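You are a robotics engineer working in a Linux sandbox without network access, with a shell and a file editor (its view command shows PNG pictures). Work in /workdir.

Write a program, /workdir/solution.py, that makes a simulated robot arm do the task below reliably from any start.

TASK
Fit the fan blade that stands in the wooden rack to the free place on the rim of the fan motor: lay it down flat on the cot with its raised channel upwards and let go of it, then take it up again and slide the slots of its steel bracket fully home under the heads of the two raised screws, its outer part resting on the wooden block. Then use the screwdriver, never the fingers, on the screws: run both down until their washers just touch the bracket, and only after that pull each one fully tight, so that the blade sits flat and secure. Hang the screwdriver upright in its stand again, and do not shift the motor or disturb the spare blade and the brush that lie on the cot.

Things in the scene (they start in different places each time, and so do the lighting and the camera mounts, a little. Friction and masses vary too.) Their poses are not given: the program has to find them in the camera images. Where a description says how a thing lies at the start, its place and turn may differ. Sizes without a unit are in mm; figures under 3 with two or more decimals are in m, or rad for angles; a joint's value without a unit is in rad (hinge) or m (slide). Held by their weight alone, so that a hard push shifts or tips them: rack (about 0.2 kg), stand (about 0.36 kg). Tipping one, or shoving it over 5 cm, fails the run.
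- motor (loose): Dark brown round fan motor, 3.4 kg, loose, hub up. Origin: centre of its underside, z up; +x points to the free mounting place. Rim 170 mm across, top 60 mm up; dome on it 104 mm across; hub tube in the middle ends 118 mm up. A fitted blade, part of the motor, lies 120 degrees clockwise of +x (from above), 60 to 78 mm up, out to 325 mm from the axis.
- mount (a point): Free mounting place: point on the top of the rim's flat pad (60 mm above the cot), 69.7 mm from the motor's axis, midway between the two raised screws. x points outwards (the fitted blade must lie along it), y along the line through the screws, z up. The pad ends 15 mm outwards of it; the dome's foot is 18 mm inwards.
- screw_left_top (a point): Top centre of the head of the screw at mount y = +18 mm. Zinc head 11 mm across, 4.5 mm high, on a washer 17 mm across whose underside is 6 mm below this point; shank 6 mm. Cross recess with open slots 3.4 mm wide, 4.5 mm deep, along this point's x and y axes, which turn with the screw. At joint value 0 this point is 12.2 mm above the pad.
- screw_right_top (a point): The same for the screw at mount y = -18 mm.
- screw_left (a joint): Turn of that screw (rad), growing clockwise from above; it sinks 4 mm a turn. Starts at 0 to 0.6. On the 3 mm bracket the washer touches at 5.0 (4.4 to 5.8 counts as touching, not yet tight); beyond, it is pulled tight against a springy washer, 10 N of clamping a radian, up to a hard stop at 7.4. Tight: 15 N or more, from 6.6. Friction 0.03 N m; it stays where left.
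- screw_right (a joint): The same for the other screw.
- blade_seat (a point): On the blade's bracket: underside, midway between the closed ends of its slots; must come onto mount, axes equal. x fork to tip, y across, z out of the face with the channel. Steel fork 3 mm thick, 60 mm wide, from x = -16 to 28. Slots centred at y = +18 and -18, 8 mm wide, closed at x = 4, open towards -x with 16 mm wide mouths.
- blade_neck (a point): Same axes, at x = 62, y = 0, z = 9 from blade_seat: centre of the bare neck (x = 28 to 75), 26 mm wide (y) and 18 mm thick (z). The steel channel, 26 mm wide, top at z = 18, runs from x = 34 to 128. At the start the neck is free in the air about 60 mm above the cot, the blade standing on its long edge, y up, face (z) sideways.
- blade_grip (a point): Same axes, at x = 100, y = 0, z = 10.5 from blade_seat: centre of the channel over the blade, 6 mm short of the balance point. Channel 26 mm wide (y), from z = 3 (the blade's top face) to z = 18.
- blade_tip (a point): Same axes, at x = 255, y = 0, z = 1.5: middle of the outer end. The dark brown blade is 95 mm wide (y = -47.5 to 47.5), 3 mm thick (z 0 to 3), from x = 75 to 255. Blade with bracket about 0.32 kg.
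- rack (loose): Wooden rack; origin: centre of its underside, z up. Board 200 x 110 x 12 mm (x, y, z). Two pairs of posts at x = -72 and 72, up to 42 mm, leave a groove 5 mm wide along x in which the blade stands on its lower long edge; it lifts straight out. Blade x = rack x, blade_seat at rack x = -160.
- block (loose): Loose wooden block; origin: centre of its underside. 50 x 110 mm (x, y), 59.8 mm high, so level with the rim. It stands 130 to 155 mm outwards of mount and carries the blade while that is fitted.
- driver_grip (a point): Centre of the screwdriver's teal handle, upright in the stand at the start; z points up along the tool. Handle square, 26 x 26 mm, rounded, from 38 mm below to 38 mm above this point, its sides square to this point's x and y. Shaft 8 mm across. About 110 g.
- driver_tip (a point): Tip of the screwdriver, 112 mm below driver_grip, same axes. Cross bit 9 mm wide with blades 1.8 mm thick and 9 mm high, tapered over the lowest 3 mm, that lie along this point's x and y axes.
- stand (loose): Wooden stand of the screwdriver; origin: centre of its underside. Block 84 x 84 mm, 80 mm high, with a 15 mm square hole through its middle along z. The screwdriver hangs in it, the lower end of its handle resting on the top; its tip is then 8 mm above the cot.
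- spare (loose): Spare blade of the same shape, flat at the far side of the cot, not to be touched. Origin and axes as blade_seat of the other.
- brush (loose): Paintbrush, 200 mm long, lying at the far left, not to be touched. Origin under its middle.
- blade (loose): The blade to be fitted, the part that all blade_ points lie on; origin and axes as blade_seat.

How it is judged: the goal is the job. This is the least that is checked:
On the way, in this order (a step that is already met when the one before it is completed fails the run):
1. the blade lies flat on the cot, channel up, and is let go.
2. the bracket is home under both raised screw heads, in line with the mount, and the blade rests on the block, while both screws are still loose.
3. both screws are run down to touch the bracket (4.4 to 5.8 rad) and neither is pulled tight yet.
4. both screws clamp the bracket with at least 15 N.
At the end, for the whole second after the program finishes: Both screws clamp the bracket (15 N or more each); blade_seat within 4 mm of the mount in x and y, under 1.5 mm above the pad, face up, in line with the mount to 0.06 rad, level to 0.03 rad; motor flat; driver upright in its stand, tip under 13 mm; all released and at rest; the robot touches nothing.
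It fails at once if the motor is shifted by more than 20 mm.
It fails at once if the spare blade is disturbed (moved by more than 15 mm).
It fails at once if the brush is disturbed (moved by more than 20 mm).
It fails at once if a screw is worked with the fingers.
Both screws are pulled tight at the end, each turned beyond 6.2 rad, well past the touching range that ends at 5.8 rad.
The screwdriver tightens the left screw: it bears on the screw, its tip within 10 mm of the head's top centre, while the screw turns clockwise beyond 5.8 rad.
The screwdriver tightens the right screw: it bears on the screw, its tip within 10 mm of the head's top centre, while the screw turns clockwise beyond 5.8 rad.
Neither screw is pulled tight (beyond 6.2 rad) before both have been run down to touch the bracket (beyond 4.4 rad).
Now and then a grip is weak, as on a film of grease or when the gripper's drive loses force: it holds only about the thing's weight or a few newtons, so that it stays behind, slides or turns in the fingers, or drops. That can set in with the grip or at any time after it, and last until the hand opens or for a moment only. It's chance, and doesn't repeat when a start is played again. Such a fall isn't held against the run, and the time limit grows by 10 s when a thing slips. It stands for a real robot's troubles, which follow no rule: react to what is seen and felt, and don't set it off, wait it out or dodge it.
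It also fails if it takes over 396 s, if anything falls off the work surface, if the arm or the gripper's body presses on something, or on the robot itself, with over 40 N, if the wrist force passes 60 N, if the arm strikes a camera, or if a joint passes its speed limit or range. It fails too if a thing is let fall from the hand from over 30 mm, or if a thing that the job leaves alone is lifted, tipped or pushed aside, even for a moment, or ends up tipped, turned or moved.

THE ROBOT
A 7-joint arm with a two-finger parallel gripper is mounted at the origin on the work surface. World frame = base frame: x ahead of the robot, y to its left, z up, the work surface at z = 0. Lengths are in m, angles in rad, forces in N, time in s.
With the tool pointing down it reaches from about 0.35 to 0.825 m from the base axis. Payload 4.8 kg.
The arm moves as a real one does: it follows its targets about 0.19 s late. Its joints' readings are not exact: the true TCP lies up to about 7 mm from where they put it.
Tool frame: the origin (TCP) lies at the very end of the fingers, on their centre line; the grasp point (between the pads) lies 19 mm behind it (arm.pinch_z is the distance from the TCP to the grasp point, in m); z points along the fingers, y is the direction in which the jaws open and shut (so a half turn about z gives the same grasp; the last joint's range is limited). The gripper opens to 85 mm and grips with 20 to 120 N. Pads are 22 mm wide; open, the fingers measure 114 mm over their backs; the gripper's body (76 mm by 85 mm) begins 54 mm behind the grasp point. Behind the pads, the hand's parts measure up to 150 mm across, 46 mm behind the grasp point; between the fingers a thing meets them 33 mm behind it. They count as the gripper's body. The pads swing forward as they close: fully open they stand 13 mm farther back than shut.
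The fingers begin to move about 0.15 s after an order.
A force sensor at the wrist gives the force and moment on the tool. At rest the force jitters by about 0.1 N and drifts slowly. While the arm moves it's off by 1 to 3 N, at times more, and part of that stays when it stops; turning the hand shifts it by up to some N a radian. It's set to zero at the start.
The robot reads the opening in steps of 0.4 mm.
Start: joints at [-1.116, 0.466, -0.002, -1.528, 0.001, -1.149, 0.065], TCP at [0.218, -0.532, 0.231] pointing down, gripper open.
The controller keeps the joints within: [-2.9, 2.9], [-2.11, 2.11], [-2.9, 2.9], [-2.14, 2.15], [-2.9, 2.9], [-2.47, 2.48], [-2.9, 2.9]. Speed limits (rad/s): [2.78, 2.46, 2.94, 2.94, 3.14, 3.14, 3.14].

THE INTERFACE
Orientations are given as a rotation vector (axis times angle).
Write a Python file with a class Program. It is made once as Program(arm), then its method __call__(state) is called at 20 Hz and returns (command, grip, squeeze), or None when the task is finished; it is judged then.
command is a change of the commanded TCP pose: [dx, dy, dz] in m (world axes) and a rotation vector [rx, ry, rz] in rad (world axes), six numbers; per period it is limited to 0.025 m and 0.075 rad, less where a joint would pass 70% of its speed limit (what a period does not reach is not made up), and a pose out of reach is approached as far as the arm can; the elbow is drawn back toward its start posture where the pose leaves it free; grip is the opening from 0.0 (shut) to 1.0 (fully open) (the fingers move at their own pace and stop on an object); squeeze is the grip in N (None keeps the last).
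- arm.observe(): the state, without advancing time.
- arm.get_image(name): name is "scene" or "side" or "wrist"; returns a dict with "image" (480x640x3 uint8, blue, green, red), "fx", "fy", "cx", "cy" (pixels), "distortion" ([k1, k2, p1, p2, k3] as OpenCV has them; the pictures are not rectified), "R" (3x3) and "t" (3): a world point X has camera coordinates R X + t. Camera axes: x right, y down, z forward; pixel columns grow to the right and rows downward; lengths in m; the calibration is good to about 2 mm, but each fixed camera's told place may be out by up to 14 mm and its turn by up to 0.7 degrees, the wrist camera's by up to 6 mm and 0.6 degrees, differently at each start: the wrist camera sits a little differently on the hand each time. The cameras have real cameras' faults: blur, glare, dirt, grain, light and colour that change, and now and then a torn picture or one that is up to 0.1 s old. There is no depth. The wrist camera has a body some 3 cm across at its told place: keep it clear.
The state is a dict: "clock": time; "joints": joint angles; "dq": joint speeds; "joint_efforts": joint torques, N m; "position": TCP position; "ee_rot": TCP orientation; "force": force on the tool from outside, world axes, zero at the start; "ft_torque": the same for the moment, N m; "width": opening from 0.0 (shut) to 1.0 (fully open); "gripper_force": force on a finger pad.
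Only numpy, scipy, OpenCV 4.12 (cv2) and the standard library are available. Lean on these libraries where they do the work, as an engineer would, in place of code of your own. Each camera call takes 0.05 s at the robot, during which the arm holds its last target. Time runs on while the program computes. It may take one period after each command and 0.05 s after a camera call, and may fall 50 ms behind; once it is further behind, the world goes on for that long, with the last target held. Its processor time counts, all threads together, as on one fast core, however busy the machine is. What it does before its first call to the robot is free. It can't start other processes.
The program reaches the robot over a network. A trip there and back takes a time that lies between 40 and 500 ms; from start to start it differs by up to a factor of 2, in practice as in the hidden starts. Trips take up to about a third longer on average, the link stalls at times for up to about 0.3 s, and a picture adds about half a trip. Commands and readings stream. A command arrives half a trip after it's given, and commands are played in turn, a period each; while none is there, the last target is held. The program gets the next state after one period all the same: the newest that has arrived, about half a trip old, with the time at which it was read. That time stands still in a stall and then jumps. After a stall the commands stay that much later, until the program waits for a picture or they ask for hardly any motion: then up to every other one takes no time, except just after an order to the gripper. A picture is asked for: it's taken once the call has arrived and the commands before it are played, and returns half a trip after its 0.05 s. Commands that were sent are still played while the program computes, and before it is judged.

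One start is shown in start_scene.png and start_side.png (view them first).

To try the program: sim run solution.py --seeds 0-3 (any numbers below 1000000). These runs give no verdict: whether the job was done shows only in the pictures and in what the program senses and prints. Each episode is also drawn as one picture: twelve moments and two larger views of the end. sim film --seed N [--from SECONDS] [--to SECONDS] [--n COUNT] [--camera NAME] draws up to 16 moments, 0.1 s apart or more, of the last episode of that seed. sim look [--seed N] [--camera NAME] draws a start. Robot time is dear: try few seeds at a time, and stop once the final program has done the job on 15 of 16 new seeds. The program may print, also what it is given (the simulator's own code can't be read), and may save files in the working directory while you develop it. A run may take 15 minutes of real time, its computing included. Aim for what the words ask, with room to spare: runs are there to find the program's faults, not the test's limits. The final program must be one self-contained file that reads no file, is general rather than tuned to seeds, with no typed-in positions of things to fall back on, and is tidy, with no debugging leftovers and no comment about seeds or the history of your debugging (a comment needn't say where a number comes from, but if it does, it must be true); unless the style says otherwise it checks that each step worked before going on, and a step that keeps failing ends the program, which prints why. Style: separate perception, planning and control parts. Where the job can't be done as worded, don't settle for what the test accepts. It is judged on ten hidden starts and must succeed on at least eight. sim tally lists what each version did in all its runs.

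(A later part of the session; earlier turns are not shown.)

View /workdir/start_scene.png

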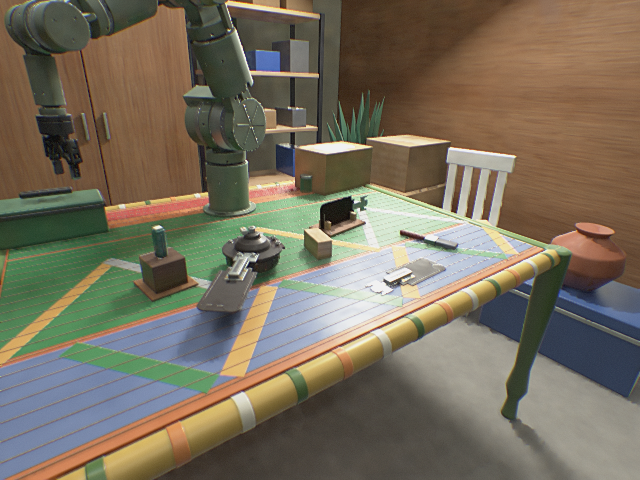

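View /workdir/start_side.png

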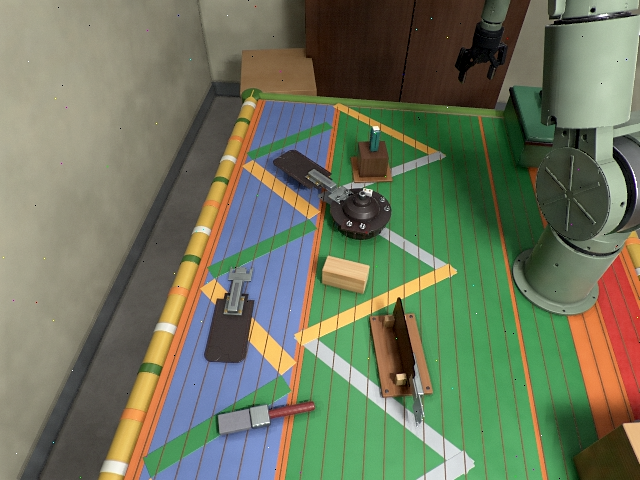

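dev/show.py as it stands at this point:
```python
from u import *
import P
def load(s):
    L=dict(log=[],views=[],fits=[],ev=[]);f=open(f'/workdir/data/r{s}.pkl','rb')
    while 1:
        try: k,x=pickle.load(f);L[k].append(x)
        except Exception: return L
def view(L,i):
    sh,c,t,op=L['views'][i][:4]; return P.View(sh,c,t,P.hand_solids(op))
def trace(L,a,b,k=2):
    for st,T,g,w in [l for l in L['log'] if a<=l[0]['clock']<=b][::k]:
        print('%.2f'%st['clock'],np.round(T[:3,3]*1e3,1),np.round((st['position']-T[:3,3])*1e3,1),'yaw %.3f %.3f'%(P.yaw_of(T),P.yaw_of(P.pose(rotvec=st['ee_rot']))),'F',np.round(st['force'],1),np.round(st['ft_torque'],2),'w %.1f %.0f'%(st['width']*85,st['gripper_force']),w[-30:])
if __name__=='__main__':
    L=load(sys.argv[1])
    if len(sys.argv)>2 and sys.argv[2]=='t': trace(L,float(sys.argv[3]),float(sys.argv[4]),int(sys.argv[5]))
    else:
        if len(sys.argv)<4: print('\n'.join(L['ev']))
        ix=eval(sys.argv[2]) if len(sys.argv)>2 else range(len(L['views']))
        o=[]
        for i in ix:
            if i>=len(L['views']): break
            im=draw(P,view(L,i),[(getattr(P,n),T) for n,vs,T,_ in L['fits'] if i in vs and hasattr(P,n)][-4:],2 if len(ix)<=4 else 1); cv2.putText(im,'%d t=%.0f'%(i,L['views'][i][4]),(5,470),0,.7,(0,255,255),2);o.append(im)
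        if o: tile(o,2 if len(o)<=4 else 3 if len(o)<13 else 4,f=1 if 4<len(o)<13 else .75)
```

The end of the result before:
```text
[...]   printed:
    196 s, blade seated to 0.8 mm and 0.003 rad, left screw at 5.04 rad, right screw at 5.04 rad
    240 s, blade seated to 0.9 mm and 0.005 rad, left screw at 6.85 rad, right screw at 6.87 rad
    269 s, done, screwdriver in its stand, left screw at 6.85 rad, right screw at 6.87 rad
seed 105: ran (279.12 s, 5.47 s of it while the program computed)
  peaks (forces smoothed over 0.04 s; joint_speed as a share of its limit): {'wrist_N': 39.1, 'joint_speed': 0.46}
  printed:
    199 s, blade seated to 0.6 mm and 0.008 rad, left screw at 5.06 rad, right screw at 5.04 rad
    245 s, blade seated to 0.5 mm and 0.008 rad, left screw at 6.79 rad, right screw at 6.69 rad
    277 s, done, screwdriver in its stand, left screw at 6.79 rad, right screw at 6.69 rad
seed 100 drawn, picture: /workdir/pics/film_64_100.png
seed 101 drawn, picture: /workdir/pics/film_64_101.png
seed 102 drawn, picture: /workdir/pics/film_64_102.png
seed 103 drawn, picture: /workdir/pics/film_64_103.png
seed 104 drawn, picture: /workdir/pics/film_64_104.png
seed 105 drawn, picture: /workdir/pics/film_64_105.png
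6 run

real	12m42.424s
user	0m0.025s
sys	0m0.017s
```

```bash
cd /workdir/dev && cat > tg.py <<'E'
from show import *
for s in sys.argv[1:]:
    L=load(s); G=L['log']
    idx=[i for i in range(1,len(G)) if 'tighten' in G[i-1][3] and 'tighten' not in G[i][3]]
    for e in idx:
        t=G[e][0]['clock']; res=next((x for x in L['ev'] if 'SCREW' in x and float(x.split()[0])>t),'')
        R=[];
        for l in G[e-70:e+25]:
            if not R or l[0]['clock']!=R[-1][0]['clock']: R.append(l)
        M=np.array([l[0]['ft_torque'][2] for l in R]);k=M.argmax(); rows=R[max(0,k-14):k+10]; z0=rows[0][0]
        print('==',s,res,'peak %.3f'%M.max(),'t %.1f'%R[k][0]['clock'])
        f=lambda n,g,fm='%5.1f': print('%4s'%n,' '.join(fm%g(l[0]) for l in rows))
        f('t',lambda x:x['clock']-R[k][0]['clock'],'%5.2f');f('q7',lambda x:x['joints'][6]-R[k][0]['joints'][6],'%5.2f');f('Mz',lambda x:x['ft_torque'][2]*100);f('Fz',lambda x:x['force'][2]);f('lat',lambda x:np.hypot(*x['ft_torque'][:2])/.24);f('z',lambda x:(x['position'][2]-z0['position'][2])*1e3,'%5.2f')
E
python3 tg.py 9 11 12 13 f4 f5 g6; ls *.py
```

```text
== 9 240.2    SCREW left 6.81 peak 0.295 t 234.6
   t -0.72 -0.68 -0.62 -0.57 -0.52 -0.47 -0.41 -0.36 -0.30 -0.25 -0.19 -0.14 -0.09 -0.05  0.00  0.04  0.08  0.12  0.21  0.24  0.29  0.35  0.41  0.46
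  q7 -0.95 -0.89 -0.83 -0.75 -0.69 -0.62 -0.54 -0.48 -0.40 -0.33 -0.26 -0.19 -0.12 -0.07  0.00  0.06  0.11  0.16  0.28  0.32  0.39  0.47  0.55  0.62
  Mz  15.8  14.5  11.0  13.1  15.0  18.7  21.9  22.4  23.0  21.3  18.5  15.4  24.9  21.1  29.5  28.2  24.5  25.2  22.3  28.0  -8.0   0.0  -1.2  -0.8
  Fz  31.6  33.5  34.8  35.9  36.4  36.6  36.3  37.2  36.9  37.4  38.3  38.0  39.1  37.8  38.3  37.9  37.4  36.6  35.4  34.7  35.1  34.2  32.6  32.6
 lat   0.6   0.3   0.2   0.1   0.2   0.3   0.4   0.4   0.4   0.5   0.7   0.6   0.7   0.6   0.6   0.5   0.4   0.5   0.2   0.4   1.0   6.2   6.4   6.5
   z  0.00 -0.06 -0.13 -0.21 -0.28 -0.32 -0.37 -0.42 -0.46 -0.51 -0.54 -0.58 -0.62 -0.65 -0.67 -0.69 -0.71 -0.73 -0.77 -0.78 -0.80 -0.78 -0.79 -0.80
== 9 261.1    SCREW right 6.84 peak 0.308 t 255.9
   t -0.75 -0.70 -0.65 -0.61 -0.57 -0.50 -0.45 -0.42 -0.36 -0.31 -0.25 -0.21 -0.12 -0.07  0.00  0.04  0.09  0.14  0.20  0.25  0.28  0.33  0.34  0.39
  q7 -1.01 -0.94 -0.87 -0.82 -0.76 -0.67 -0.61 -0.56 -0.48 -0.42 -0.34 -0.28 -0.16 -0.09  0.00  0.06  0.13  0.19  0.27  0.34  0.39  0.46  0.47  0.54
  Mz  21.4  21.2  22.7  23.5  18.2  20.7  24.1  20.0  18.6  27.0  24.6  29.3  16.6  27.9  30.8 -15.3 -15.8 -12.8 -11.4  -6.7  -4.1  -3.0  -1.6  -0.4
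  Fz  36.0  37.1  36.9  37.2  36.3  38.0  37.1  36.1  38.3  38.3  37.3  37.9  35.6  35.5  34.9  35.3  33.1  34.0  33.5  33.8  33.7  30.7  30.0  22.2
 lat   0.1   0.1   0.1   0.1   0.1   0.3   0.4   0.2   0.4   0.3   0.5   0.4   0.3   0.1   0.2   1.4   0.8   0.7   0.6   0.5   0.4   0.9   0.9   0.7
   z  0.00 -0.04 -0.09 -0.12 -0.15 -0.20 -0.23 -0.25 -0.31 -0.35 -0.39 -0.40 -0.46 -0.48 -0.51 -0.51 -0.52 -0.54 -0.55 -0.55 -0.55 -0.51 -0.49 -0.33
== 11 231.6    SCREW left 6.91 peak 0.291 t 224.7
   t -0.69 -0.64 -0.59 -0.52 -0.47 -0.42 -0.38 -0.34 -0.29 -0.24 -0.19 -0.14 -0.10 -0.05  0.00  0.06  0.11  0.15  0.20  0.25  0.33  0.38  0.41  0.46
  q7 -0.93 -0.86 -0.80 -0.71 -0.64 -0.57 -0.51 -0.46 -0.40 -0.33 -0.26 -0.19 -0.14 -0.07  0.00  0.08  0.15  0.21  0.27  0.34  0.45  0.51  0.56  0.63
  Mz  18.2  13.4  15.4  21.0  20.6  14.6  23.2  20.6  18.0  24.3  27.0  22.1  26.9  24.3  29.1  26.3  23.8   1.6  -0.5  -0.3  -1.5  -5.9  -4.5  -1.4
  Fz  35.6  35.1  35.2  35.8  35.2  34.5  35.7  35.7  34.9  36.6  35.0  35.9  35.9  36.4  36.9  35.9  36.0  32.7  29.2  30.9  32.1  34.0  34.1  34.5
 lat   3.0   3.1   3.2   3.5   3.6   3.7   3.9   4.1   4.2   4.4   4.7   4.6   4.8   4.8   4.8   5.1   5.1   8.4   9.1  10.0   9.6   6.4   6.3   5.9
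   z  0.00 -0.05 -0.10 -0.16 -0.18 -0.23 -0.27 -0.28 -0.31 -0.34 -0.39 -0.43 -0.45 -0.49 -0.53 -0.55 -0.58 -0.55 -0.51 -0.54 -0.56 -0.57 -0.58 -0.60
== 11 254.7    SCREW right 6.93 peak 0.306 t 247.9
   t -0.70 -0.65 -0.60 -0.55 -0.52 -0.47 -0.42 -0.34 -0.29 -0.24 -0.19 -0.16 -0.11 -0.06  0.00  0.05  0.11  0.16  0.20  0.25  0.30  0.35  0.40  0.45
  q7 -0.95 -0.89 -0.82 -0.75 -0.71 -0.64 -0.57 -0.47 -0.40 -0.33 -0.26 -0.22 -0.15 -0.08  0.00  0.07  0.15  0.22  0.28  0.35  0.42  0.49  0.56  0.63
  Mz  21.7  21.2  23.3  24.1  20.9  19.6  14.2  19.8  28.9  24.1  29.9  20.2  28.1  15.0  30.6   2.2  -1.0  -1.1  -1.7  -5.7  -4.5  -1.3  -1.9  -0.6
  Fz  35.1  35.3  35.5  35.6  35.1  35.7  35.2  35.6  36.5  35.6  35.1  35.4  34.2  33.4  33.0  30.1  29.2  29.8  30.7  32.5  32.6  31.9  31.4  30.9
 lat   3.6   3.7   3.9   4.1   4.2   4.4   4.6   4.6   5.0   5.0   5.1   5.3   5.2   5.6   5.8   8.7  10.2  10.7  10.5   7.1   7.1   6.5   6.2   5.5
   z  0.00 -0.05 -0.08 -0.13 -0.15 -0.20 -0.24 -0.30 -0.32 -0.35 -0.36 -0.38 -0.41 -0.43 -0.46 -0.46 -0.44 -0.44 -0.45 -0.45 -0.46 -0.48 -0.49 -0.50
== 12 225.4    SCREW left 6.73 peak 0.331 t 220.4
   t -0.78 -0.72 -0.72 -0.67 -0.62 -0.56 -0.51 -0.40 -0.35 -0.30 -0.25 -0.22 -0.17 -0.12  0.00  0.05  0.10  0.15  0.17  0.29  0.34  0.39  0.45  0.50
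  q7 -1.03 -0.97 -0.96 -0.89 -0.83 -0.75 -0.68 -0.54 -0.47 -0.40 -0.34 -0.29 -0.24 -0.17  0.00  0.07  0.14  0.20  0.23  0.40  0.47  0.53  0.61  0.68
  Mz  13.2  10.9  13.2  18.4  11.4  17.6  20.6  17.3  13.8  25.1  21.3  24.9  28.5  28.8  33.1  13.2  31.3   5.4   5.7   2.3   5.2   4.8   5.1   3.1
  Fz  32.2  34.1  34.0  35.6  36.7  36.3  36.9  37.8  39.0  38.6  38.7  39.8  39.6  41.6  41.7  41.6  40.4  40.9  41.5  40.5  39.5  35.2  23.2  16.8
 lat   1.0   1.0   1.0   1.1   1.3   1.7   1.8   2.1   2.2   2.4   2.5   2.7   2.7   3.1   3.8   3.8   4.1   2.8   4.0   7.2   8.5   8.0   7.7   5.4
   z  0.00 -0.06 -0.07 -0.16 -0.23 -0.29 -0.36 -0.45 -0.49 -0.55 -0.59 -0.63 -0.66 -0.70 -0.79 -0.82 -0.87 -0.89 -0.90 -0.89 -0.94 -0.89 -0.72 -0.47
== 12 246.7    SCREW right 6.69 peak 0.326 t 241.7
   t -0.71 -0.66 -0.59 -0.54 -0.49 -0.45 -0.40 -0.30 -0.25 -0.21 -0.16 -0.11 -0.10 -0.05  0.00  0.09  0.14  0.18  0.23  0.30  0.35  0.39  0.43  0.48
  q7 -0.95 -0.88 -0.80 -0.73 -0.66 -0.61 -0.54 -0.41 -0.34 -0.28 -0.21 -0.15 -0.14 -0.07  0.00  0.12  0.19  0.24  0.31  0.41  0.48  0.54  0.59  0.66
  Mz  12.4  16.8  15.3  18.4  15.7  17.2  13.0  23.4  23.8  30.5  26.9  11.8  18.1  29.1  32.6  31.8  -0.1   2.2   4.8   1.6   3.7   3.5   2.6   0.5
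  Fz  33.0  34.4  35.0  36.9  37.2  36.2  36.9  37.7  37.5  38.9  39.3  39.3  38.9  39.7  40.4  40.5  39.2  41.9  41.2  39.8  41.2  36.5  31.0  22.7
 lat   1.1   0.9   1.1   1.1   1.3   1.5   1.5   1.8   1.6   2.2   2.5   2.4   2.5   2.7   3.3   3.4   3.8   5.3   5.3   8.1   7.6   7.4   7.3   3.2
   z  0.00 -0.08 -0.19 -0.25 -0.30 -0.34 -0.37 -0.46 -0.51 -0.53 -0.58 -0.62 -0.61 -0.66 -0.69 -0.77 -0.81 -0.83 -0.84 -0.84 -0.88 -0.86 -0.75 -0.55
== 13 223.6    SCREW left 6.83 peak 0.299 t 218.9
   t -0.69 -0.62 -0.57 -0.52 -0.47 -0.44 -0.42 -0.37 -0.28 -0.23 -0.18 -0.13 -0.08 -0.05  0.00  0.04  0.07  0.12  0.22  0.27  0.31  0.36  0.41  0.43
  q7 -0.94 -0.84 -0.77 -0.70 -0.64 -0.60 -0.57 -0.50 -0.38 -0.31 -0.25 -0.18 -0.11 -0.07  0.00  0.06  0.10  0.17  0.31  0.38  0.43  0.50  0.57  0.60
  Mz  13.8  22.4  19.4  16.8  29.0  19.1  25.2  19.3  22.1  27.2  29.2  25.8  29.9  19.4  29.9   1.0   1.0  -0.3   2.8   2.4   0.7   1.6  -0.5  -0.6
  Fz  34.3  34.0  34.0  34.0  35.2  34.3  34.5  35.2  33.7  33.8  33.6  34.5  33.2  32.8  32.5  34.2  32.8  33.1  23.7  18.5  12.7   3.6   5.1   3.9
 lat   3.1   3.5   3.8   4.0   4.4   4.3   4.3   4.8   5.1   5.2   5.4   5.5   6.1   5.8   6.3   4.5   7.0   7.7   9.4   9.3   8.9   9.0   1.0   2.8
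   z  0.00 -0.06 -0.08 -0.12 -0.13 -0.17 -0.17 -0.20 -0.27 -0.31 -0.36 -0.39 -0.43 -0.44 -0.48 -0.49 -0.50 -0.54 -0.46 -0.23 -0.04  0.20  0.40  0.50
== 13 244.6    SCREW right 6.68 peak 0.317 t 239.8
   t -0.69 -0.64 -0.60 -0.55 -0.52 -0.47 -0.42 -0.39 -0.35 -0.30 -0.19 -0.15 -0.10 -0.05  0.00  0.05  0.09  0.13  0.18  0.25  0.30  0.36  0.41  0.45
  q7 -0.94 -0.87 -0.82 -0.75 -0.71 -0.64 -0.57 -0.54 -0.48 -0.41 -0.26 -0.21 -0.14 -0.07  0.00  0.07  0.13  0.18  0.25  0.35  0.42  0.50  0.57  0.63
  Mz  17.8  20.8  21.6  21.7  21.2  20.4  19.2  23.2  18.9  10.9  14.1  23.2  24.2  25.2  31.7   3.8   0.9  -1.7   3.3   2.5  -1.4  -0.5  -2.2  -1.6
  Fz  32.9  32.6  32.9  33.4  32.7  32.6  32.5  31.8  32.1  32.2  32.0  33.0  34.2  33.5  34.0  34.1  32.4  30.9  33.5  31.3  27.9  19.5  13.4  10.8
 lat   3.0   3.0   3.2   3.6   3.9   3.9   4.3   4.3   4.8   4.8   5.3   5.7   5.6   6.2   6.0   4.6   7.0   8.1   8.9   9.4  10.4  10.9   3.1   3.5
   z  0.00 -0.04 -0.08 -0.12 -0.14 -0.18 -0.22 -0.24 -0.28 -0.30 -0.37 -0.40 -0.42 -0.45 -0.48 -0.53 -0.54 -0.59 -0.61 -0.62 -0.54 -0.33 -0.14 -0.00
== f4 251.8    SCREW left 6.72 peak 0.320 t 245.8
   t -0.81 -0.76 -0.69 -0.64 -0.59 -0.57 -0.52 -0.40 -0.35 -0.32 -0.27 -0.22 -0.19 -0.14  0.00  0.03  0.06  0.11  0.24  0.29  0.34  0.39  0.43  0.48
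  q7 -1.12 -1.05 -0.96 -0.89 -0.82 -0.79 -0.72 -0.56 -0.49 -0.44 -0.37 -0.31 -0.27 -0.20  0.00  0.04  0.08  0.15  0.34  0.41  0.48  0.55  0.61  0.68
  Mz  -0.4  -1.6  -0.1  -0.3   0.7   1.1   0.2   2.2   3.6   4.3   9.5  12.7  18.4  22.3  32.0   1.0  -1.4   0.3  -1.0  -2.0  -2.2  -1.1  -0.8  -0.8
  Fz  25.2  24.9  25.2  26.2  24.7  24.7  24.2  24.3  24.7  23.8  23.3  23.3  23.2  23.3  22.8  21.7  18.4  21.2  20.5  16.0   9.4   5.2   2.4  -0.6
 lat   7.3   6.9   2.2   2.5   2.0   1.8   1.7   1.7   2.3   2.5   2.7   2.8   2.8   2.7   2.5   5.3   7.4   6.8   7.8   7.4   3.6   0.7   2.2   1.7
   z  0.00  0.02  0.03 -0.00 -0.01 -0.01 -0.00 -0.03 -0.03 -0.02 -0.02 -0.03 -0.03 -0.05 -0.05 -0.07 -0.09 -0.09 -0.10 -0.01  0.22  0.47  0.75  1.18
== f4 273.0    SCREW left 6.72 peak 0.311 t 264.9
   t -0.73 -0.64 -0.60 -0.55 -0.50 -0.46 -0.41 -0.33 -0.28 -0.22 -0.17 -0.12 -0.10 -0.05  0.00  0.09  0.14  0.19  0.24  0.25  0.27  0.32  0.42  0.47
  q7 -0.38 -0.37 -0.37 -0.37 -0.36 -0.35 -0.34 -0.31 -0.28 -0.23 -0.19 -0.14 -0.12 -0.06  0.00  0.12  0.18  0.25  0.32  0.33  0.36  0.43  0.56  0.63
  Mz   3.9   6.3   4.8   3.6   4.3   6.8   7.3  10.6  11.7  13.9  19.4  21.9  24.8  30.1  31.1   4.8   1.9   3.1   0.9   0.3   0.3  -1.4   1.6   0.6
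  Fz  23.3  23.1  23.7  23.3  22.7  22.0  20.7  18.6  18.0  18.1  17.7  17.7  18.4  18.7  19.6  17.4  15.7  18.0  18.9  18.9  18.8  20.7  22.3  21.0
 lat   0.5   0.6   0.6   0.7   0.7   0.8   0.7   0.7   0.8   0.8   0.8   0.9   0.8   1.0   0.9   6.4   7.2   7.0   6.8   6.6   5.4   2.1   1.8   1.5
   z  0.00  0.01 -0.00  0.00  0.01  0.02  0.04  0.08  0.09  0.09  0.09  0.08  0.07  0.06  0.05 -0.00  0.00 -0.01 -0.04 -0.04 -0.06 -0.12 -0.20 -0.20
== f4 293.8    SCREW left 6.84 peak 0.333 t 285.9
   t -0.68 -0.62 -0.58 -0.53 -0.48 -0.44 -0.39 -0.34 -0.29 -0.24 -0.19 -0.14 -0.10 -0.05  0.00  0.07  0.12  0.16  0.21  0.26  0.33  0.38  0.42  0.47
  q7 -0.56 -0.55 -0.54 -0.52 -0.50 -0.47 -0.44 -0.40 -0.35 -0.30 -0.24 -0.18 -0.13 -0.06  0.00  0.10  0.17  0.21  0.28  0.34  0.45  0.51  0.56  0.63
  Mz   7.0   7.4   7.8   9.4  11.5  12.7  14.1  17.4  20.8  26.2  32.9  29.0  30.9  27.3  33.3   1.3   1.0   1.0   2.1   3.3   0.1   0.4   1.2   1.5
  Fz  31.2  30.4  29.2  27.5  26.5  26.0  25.6  25.4  25.8  25.7  25.8  27.9  28.1  28.5  27.6  29.5  28.5  27.9  27.7  27.6  25.1  27.8  28.9  28.7
 lat   0.7   0.8   1.1   1.3   1.4   1.5   1.8   1.7   2.0   1.9   1.9   2.1   2.0   1.9   2.4   4.7   3.7   6.0   6.5   6.7   6.1   1.3   2.2   1.4
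   z  0.00  0.01  0.04  0.05  0.07  0.08  0.10  0.08  0.08  0.09  0.06  0.04  0.00 -0.06 -0.12 -0.20 -0.24 -0.27 -0.25 -0.25 -0.23 -0.24 -0.27 -0.30
== f4 315.9    SCREW right 6.67 peak 0.326 t 310.9
   t -0.72 -0.67 -0.62 -0.58 -0.53 -0.49 -0.47 -0.42 -0.37 -0.25 -0.23 -0.18 -0.13 -0.05  0.00  0.05  0.10  0.14  0.19  0.24  0.28  0.33  0.40  0.45
  q7 -1.00 -0.93 -0.86 -0.81 -0.74 -0.69 -0.65 -0.58 -0.51 -0.35 -0.33 -0.26 -0.19 -0.07  0.00  0.07  0.14  0.20  0.27  0.34  0.40  0.47  0.57  0.64
  Mz  -0.9   0.1  -0.6   0.5   0.6   0.3   0.8   0.9   2.1  11.5  12.3  19.5  24.9  28.2  32.6   2.0   1.7   1.5   0.3  -0.2  -2.2  -0.7  -0.1   0.2
  Fz  24.6  25.1  26.2  25.9  25.4  25.2  25.6  25.4  25.0  23.9  24.0  24.0  24.0  24.4  23.4  25.8  27.3  30.4  30.0  30.3  28.8  22.8  11.5   5.0
 lat   4.7   3.1   2.5   2.2   1.8   1.5   1.4   1.4   2.1   2.8   2.9   2.8   2.9   2.9   2.7   4.3   6.7   7.6   8.3   8.0   7.6   6.3   2.1   2.7
   z  0.00 -0.03 -0.07 -0.08 -0.09 -0.10 -0.10 -0.11 -0.11 -0.12 -0.12 -0.12 -0.12 -0.15 -0.14 -0.22 -0.33 -0.40 -0.42 -0.42 -0.38 -0.29  0.02  0.35
== f4 337.7    SCREW right 6.64 peak 0.313 t 329.4
   t -0.69 -0.67 -0.62 -0.57 -0.50 -0.45 -0.42 -0.37 -0.32 -0.25 -0.20 -0.17 -0.12 -0.07  0.00  0.05  0.11  0.16  0.18  0.23  0.27  0.40  0.45  0.50
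  q7 -0.40 -0.40 -0.40 -0.39 -0.38 -0.37 -0.36 -0.34 -0.31 -0.26 -0.22 -0.19 -0.13 -0.08  0.00  0.06  0.13  0.19  0.23  0.28  0.35  0.51  0.58  0.65
  Mz   3.4   4.2   5.0   5.9   6.2   6.2   6.1   7.9  11.5  15.2  17.1  19.9  24.0  27.9  31.3  16.6   0.7   1.6   1.0   0.0  -3.5   1.4   0.3   0.8
  Fz  16.5  16.3  16.2  16.3  15.3  14.3  12.8  12.0  10.9  10.8  11.0  10.8  10.9  12.0  15.3  15.6  10.2  10.8  10.7  10.7  13.4  14.4  13.7  14.4
 lat   1.4   1.4   1.4   1.3   1.5   1.5   1.4   1.2   1.1   1.0   0.9   0.9   0.9   0.7   0.6   1.2   8.3   5.8   6.6   5.9   2.0   1.4   1.3   1.1
   z  0.00 -0.01 -0.02 -0.01  0.00  0.02  0.03  0.06  0.07  0.08  0.08  0.08  0.07  0.06  0.01 -0.04 -0.05 -0.02 -0.02 -0.04 -0.09 -0.21 -0.23 -0.25
== f5 219.5    SCREW left 6.68 peak 0.324 t 212.2
   t -0.70 -0.65 -0.62 -0.58 -0.53 -0.52 -0.47 -0.34 -0.32 -0.27 -0.19 -0.14 -0.09 -0.04  0.00  0.05  0.08  0.13  0.18  0.23  0.26  0.30  0.35  0.46
  q7 -0.94 -0.87 -0.84 -0.78 -0.72 -0.69 -0.63 -0.46 -0.43 -0.36 -0.26 -0.19 -0.12 -0.06  0.00  0.07  0.11  0.18  0.25  0.32  0.35  0.41  0.48  0.62
  Mz  17.2  18.9  17.5  24.2  24.3  19.7  22.3  15.6  25.1  22.3  26.2  15.8  31.8  27.0  32.4  24.0  32.2   6.4   2.8   2.5   0.7   2.8  -0.1  -0.1
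  Fz  25.8  26.7  26.9  27.3  26.9  26.3  26.4  27.0  26.5  27.0  27.2  26.3  26.6  26.4  26.6  25.2  24.8  25.0  21.2  22.1  21.7  22.7  23.1  24.7
 lat   2.1   2.3   2.2   2.4   2.5   2.3   2.6   2.9   2.9   3.1   3.0   3.3   3.4   3.5   3.5   4.0   4.0   6.2   9.0   8.1  10.9  10.2   9.9   3.5
   z  0.00 -0.07 -0.09 -0.11 -0.15 -0.16 -0.19 -0.27 -0.30 -0.34 -0.39 -0.42 -0.45 -0.47 -0.48 -0.50 -0.50 -0.54 -0.52 -0.54 -0.57 -0.57 -0.57 -0.57
== f5 240.5    SCREW left 6.70 peak 0.333 t 232.2
   t -0.68 -0.65 -0.60 -0.57 -0.53 -0.44 -0.39 -0.32 -0.28 -0.23 -0.19 -0.16 -0.11 -0.05  0.00  0.08  0.13  0.18  0.23  0.28  0.30  0.35  0.39  0.41
  q7 -0.44 -0.44 -0.43 -0.43 -0.42 -0.40 -0.37 -0.33 -0.31 -0.27 -0.23 -0.19 -0.13 -0.06  0.00  0.10  0.18  0.24  0.31  0.38  0.40  0.46  0.52  0.54
  Mz   6.0   4.6   6.1   5.8   6.4   8.2  10.3  12.9  15.1  19.1  21.3  24.5  26.9  33.0  33.3   4.9   2.9   5.9   6.4   4.7   4.9   4.5   4.3   2.7
  Fz  23.0  23.1  22.9  22.7  22.2  19.9  18.1  17.4  17.6  18.0  18.6  18.1  17.6  19.0  19.5  18.3  21.2  20.0  20.3  19.0  18.8  18.7  20.4  21.2
 lat   1.0   1.0   1.1   1.1   1.4   1.7   1.9   2.2   2.3   2.4   2.6   2.7   2.8   2.9   3.0   5.1   6.2   7.9   7.2   7.1   7.2   8.1   2.7   2.9
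   z  0.00 -0.00 -0.00  0.00  0.01  0.06  0.08  0.10  0.10  0.10  0.10  0.10  0.10  0.07  0.04 -0.04 -0.12 -0.15 -0.14 -0.13 -0.12 -0.11 -0.13 -0.15
== f5 261.1    SCREW left 6.70 peak 0.342 t 253.9
   t -0.71 -0.63 -0.58 -0.53 -0.48 -0.45 -0.40 -0.33 -0.28 -0.23 -0.18 -0.14 -0.09 -0.05  0.00  0.04  0.09  0.12  0.17  0.21  0.26  0.36  0.42  0.47
  q7 -0.95 -0.85 -0.79 -0.72 -0.65 -0.61 -0.54 -0.45 -0.38 -0.32 -0.25 -0.19 -0.12 -0.07  0.00  0.06  0.13  0.16  0.23  0.28  0.35  0.49  0.57  0.64
  Mz   4.1   3.0   3.8   4.7   5.4   5.6   7.5   8.7  10.7  14.0  20.5  23.7  28.7  30.5  34.2   6.4   4.0   0.6   1.1  -0.4   1.9  -0.5  -0.9   0.4
  Fz  27.1  29.8  30.6  30.5  30.5  30.9  29.4  28.5  27.3  27.7  27.1  28.7  28.0  27.9  27.8  25.8  25.4  23.3  24.6  25.5  26.4  25.6  28.9  28.9
 lat   7.9   3.4   2.6   2.3   1.9   2.7   3.4   4.8   5.7   5.9   6.1   5.8   6.1   6.0   6.0   8.0   9.0   9.5  11.8  11.1  10.6   6.4   5.3   4.5
   z  0.00 -0.03 -0.08 -0.09 -0.11 -0.11 -0.12 -0.12 -0.11 -0.12 -0.13 -0.14 -0.15 -0.16 -0.16 -0.18 -0.19 -0.19 -0.24 -0.24 -0.23 -0.24 -0.32 -0.35
== f5 284.0    SCREW right 6.72 peak 0.360 t 276.6
   t -0.84 -0.80 -0.75 -0.70 -0.65 -0.61 -0.57 -0.52 -0.49 -0.28 -0.23 -0.15 -0.09 -0.04  0.00  0.05  0.11  0.16  0.21  0.26  0.31  0.36  0.41  0.46
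  q7 -1.06 -1.00 -0.94 -0.87 -0.80 -0.75 -0.69 -0.62 -0.59 -0.31 -0.24 -0.13 -0.07 -0.03  0.00  0.05  0.11  0.17  0.23  0.30  0.36  0.43  0.50  0.57
  Mz  17.2  15.8  22.9  21.0  18.2  19.7  18.9  22.6  26.8  26.2  31.0  24.3  32.0  31.5  36.0   5.1   4.9   3.3   2.3   0.5   0.7  -0.1  -0.7   0.9
  Fz  22.6  23.4  25.5  25.2  25.5  25.4  25.0  25.7  26.0  25.7  26.7  26.0  31.2  36.9  34.5  25.9  20.4  17.4  17.0  17.0  21.8  21.0  26.7  25.6
 lat   2.9   3.0   2.9   3.1   3.1   3.3   3.2   3.4   3.6   3.9   4.0   4.1   3.4   3.3   2.8   8.8  10.4   9.8  12.3  10.5   9.9  10.0   3.8   4.0
   z  0.00 -0.05 -0.12 -0.18 -0.22 -0.25 -0.28 -0.31 -0.33 -0.48 -0.51 -0.57 -0.65 -0.74 -0.78 -0.73 -0.57 -0.49 -0.46 -0.46 -0.54 -0.60 -0.69 -0.74
== f5 304.9    SCREW right 6.74 peak 0.340 t 296.7
   t -0.71 -0.66 -0.61 -0.57 -0.52 -0.41 -0.36 -0.29 -0.24 -0.22 -0.17 -0.10 -0.05 -0.03  0.00  0.05  0.12  0.17  0.26  0.30  0.35  0.39  0.44  0.48
  q7 -0.47 -0.47 -0.46 -0.45 -0.44 -0.40 -0.37 -0.33 -0.28 -0.26 -0.20 -0.13 -0.06 -0.03  0.00  0.07  0.17  0.23  0.34  0.40  0.47  0.52  0.59  0.65
  Mz   4.3   5.1   4.8   5.8   6.0   8.2  11.3  15.0  18.1  19.7  22.7  26.7  30.8  33.6  34.0   3.4   3.1   5.0   4.8   3.6   3.9   3.8   4.2   2.8
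  Fz  16.2  16.4  16.1  15.4  14.3  11.8  10.8  11.2  11.4  11.5  11.6  12.2  13.6  14.2  15.8  11.8  14.2  13.7  12.8  12.7  13.6  14.0  15.3  14.7
 lat   1.1   1.1   1.3   1.3   1.6   2.1   2.4   2.7   2.8   2.8   3.1   3.1   3.4   3.5   3.2   5.7   6.8   7.3   7.4   7.8   3.6   3.9   3.1   2.7
   z  0.00 -0.00 -0.00  0.00  0.02  0.09  0.10  0.11  0.12  0.11  0.11  0.10  0.08  0.07  0.04 -0.03 -0.15 -0.16 -0.14 -0.12 -0.12 -0.16 -0.20 -0.23
== f5 325.6    SCREW right 6.73 peak 0.310 t 317.2
   t -0.68 -0.63 -0.61 -0.53 -0.51 -0.46 -0.38 -0.33 -0.28 -0.24 -0.23 -0.18 -0.08 -0.04  0.00  0.05  0.10  0.15  0.22  0.27  0.32  0.38  0.42  0.47
  q7 -0.43 -0.42 -0.42 -0.41 -0.41 -0.39 -0.36 -0.33 -0.30 -0.27 -0.25 -0.21 -0.10 -0.05  0.00  0.07  0.13  0.20  0.30  0.35  0.42  0.50  0.57  0.62
  Mz   4.2   4.2   6.2   6.1   7.8   8.0   8.6   9.8  14.8  15.5  17.5  21.5  28.1  29.6  31.0   4.4   3.5   4.1   4.6   4.3   5.6   4.9   2.7   4.6
  Fz  10.3  10.3  10.4   9.5   9.2   8.4   6.6   5.8   5.6   5.5   6.0   5.7   6.6   7.6   9.1   6.8   8.6   9.1   7.2   7.3   6.1   7.4   8.5   9.2
 lat   0.6   0.6   0.6   0.8   0.8   0.9   1.0   1.0   1.2   1.3   1.3   1.4   1.6   1.8   1.7   4.0   5.1   6.0   6.2   5.9   6.4   1.5   2.4   1.9
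   z  0.00 -0.01 -0.01  0.00  0.01  0.04  0.10  0.13  0.14  0.15  0.16  0.15  0.14  0.14  0.12  0.05 -0.01 -0.09 -0.12 -0.12 -0.09 -0.09 -0.14 -0.18
== g6 222.8    SCREW left 6.83 peak 0.292 t 218.0
   t -0.68 -0.63 -0.60 -0.55 -0.48 -0.43 -0.40 -0.35 -0.30 -0.24 -0.19 -0.14 -0.09 -0.05  0.00  0.04  0.08  0.13  0.21  0.26  0.29  0.34  0.40  0.45
  q7 -0.93 -0.86 -0.82 -0.75 -0.66 -0.59 -0.55 -0.48 -0.41 -0.33 -0.26 -0.19 -0.13 -0.07  0.00  0.06  0.12  0.18  0.29  0.36  0.40  0.47  0.55  0.62
  Mz  19.4  11.7  20.5  21.9  23.4  23.3  20.1  27.3  24.2  15.9  24.6  24.4  26.7  18.6  29.2  12.3  -1.0  -1.0  -2.2  -1.2  -1.1  -4.0  -2.2  -1.9
  Fz  32.5  32.9  32.5  33.1  33.5  34.7  34.4  35.3  34.6  34.6  35.2  34.8  34.8  33.5  33.0  32.6  34.3  32.6  25.9  18.3  14.2   9.2   3.0   0.1
 lat   0.4   0.4   0.4   0.6   0.5   0.7   0.6   0.9   1.0   1.0   0.9   0.8   1.0   0.9   0.9   0.6   5.0   4.3   6.6   5.3   4.5   4.8   1.5   1.0
   z  0.00 -0.03 -0.06 -0.10 -0.15 -0.19 -0.21 -0.25 -0.29 -0.35 -0.39 -0.41 -0.44 -0.46 -0.49 -0.51 -0.50 -0.49 -0.43 -0.26 -0.10  0.13  0.46  0.83
== g6 243.6    SCREW right 6.68 peak 0.317 t 238.7
   t -0.64 -0.59 -0.52 -0.47 -0.42 -0.38 -0.32 -0.27 -0.21 -0.16 -0.13 -0.09 -0.04 -0.03  0.00  0.05  0.18  0.24  0.29  0.31  0.35  0.40  0.48  0.53
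  q7 -0.88 -0.81 -0.71 -0.64 -0.58 -0.51 -0.43 -0.37 -0.29 -0.22 -0.18 -0.13 -0.06 -0.03  0.00  0.07  0.25  0.33  0.40  0.43  0.49  0.56  0.67  0.73
  Mz  14.5  18.3  15.8  16.1  18.0  25.4  24.7  22.9  18.8  24.9  26.8  25.9  29.9  28.6  31.7  -1.2  -1.7  -2.2  -3.6  -1.8  -2.6  -2.2  -2.2  -1.0
  Fz  31.6  31.6  32.4  32.8  33.2  32.5  34.2  33.6  33.6  33.6  33.7  33.5  33.4  32.4  32.8  35.7  36.6  34.4  25.8  22.5  15.2   7.3   2.6  -0.6
 lat   0.4   0.4   0.2   0.1   0.1   0.1   0.4   0.3   0.4   0.5   0.6   0.5   0.5   0.5   0.5   6.7   8.8   7.5   6.2   5.7   2.4   1.8   0.5   0.1
   z  0.00 -0.05 -0.12 -0.16 -0.19 -0.22 -0.28 -0.31 -0.35 -0.39 -0.40 -0.42 -0.43 -0.43 -0.45 -0.51 -0.66 -0.61 -0.46 -0.38 -0.16  0.11  0.59  0.89
P.py
al.py
ba.py
cp.py
cr.py
dump.py
ed.py
ex1.py
ex2.py
harness.py
hd.py
ik.py
kin.py
ns.py
ov.py
pk.py
pl.py
pl2.py
pl3.py
pl4.py
reach.py
reach2.py
ren.py
run.py
show.py
sl.py
st.py
t1.py
t2.py
t3.py
t4.py
te.py
tg.py
u.py
x10.py
x3.py
x4.py
x5.py
x6.py
x7.py
x8.py
x9.py
```

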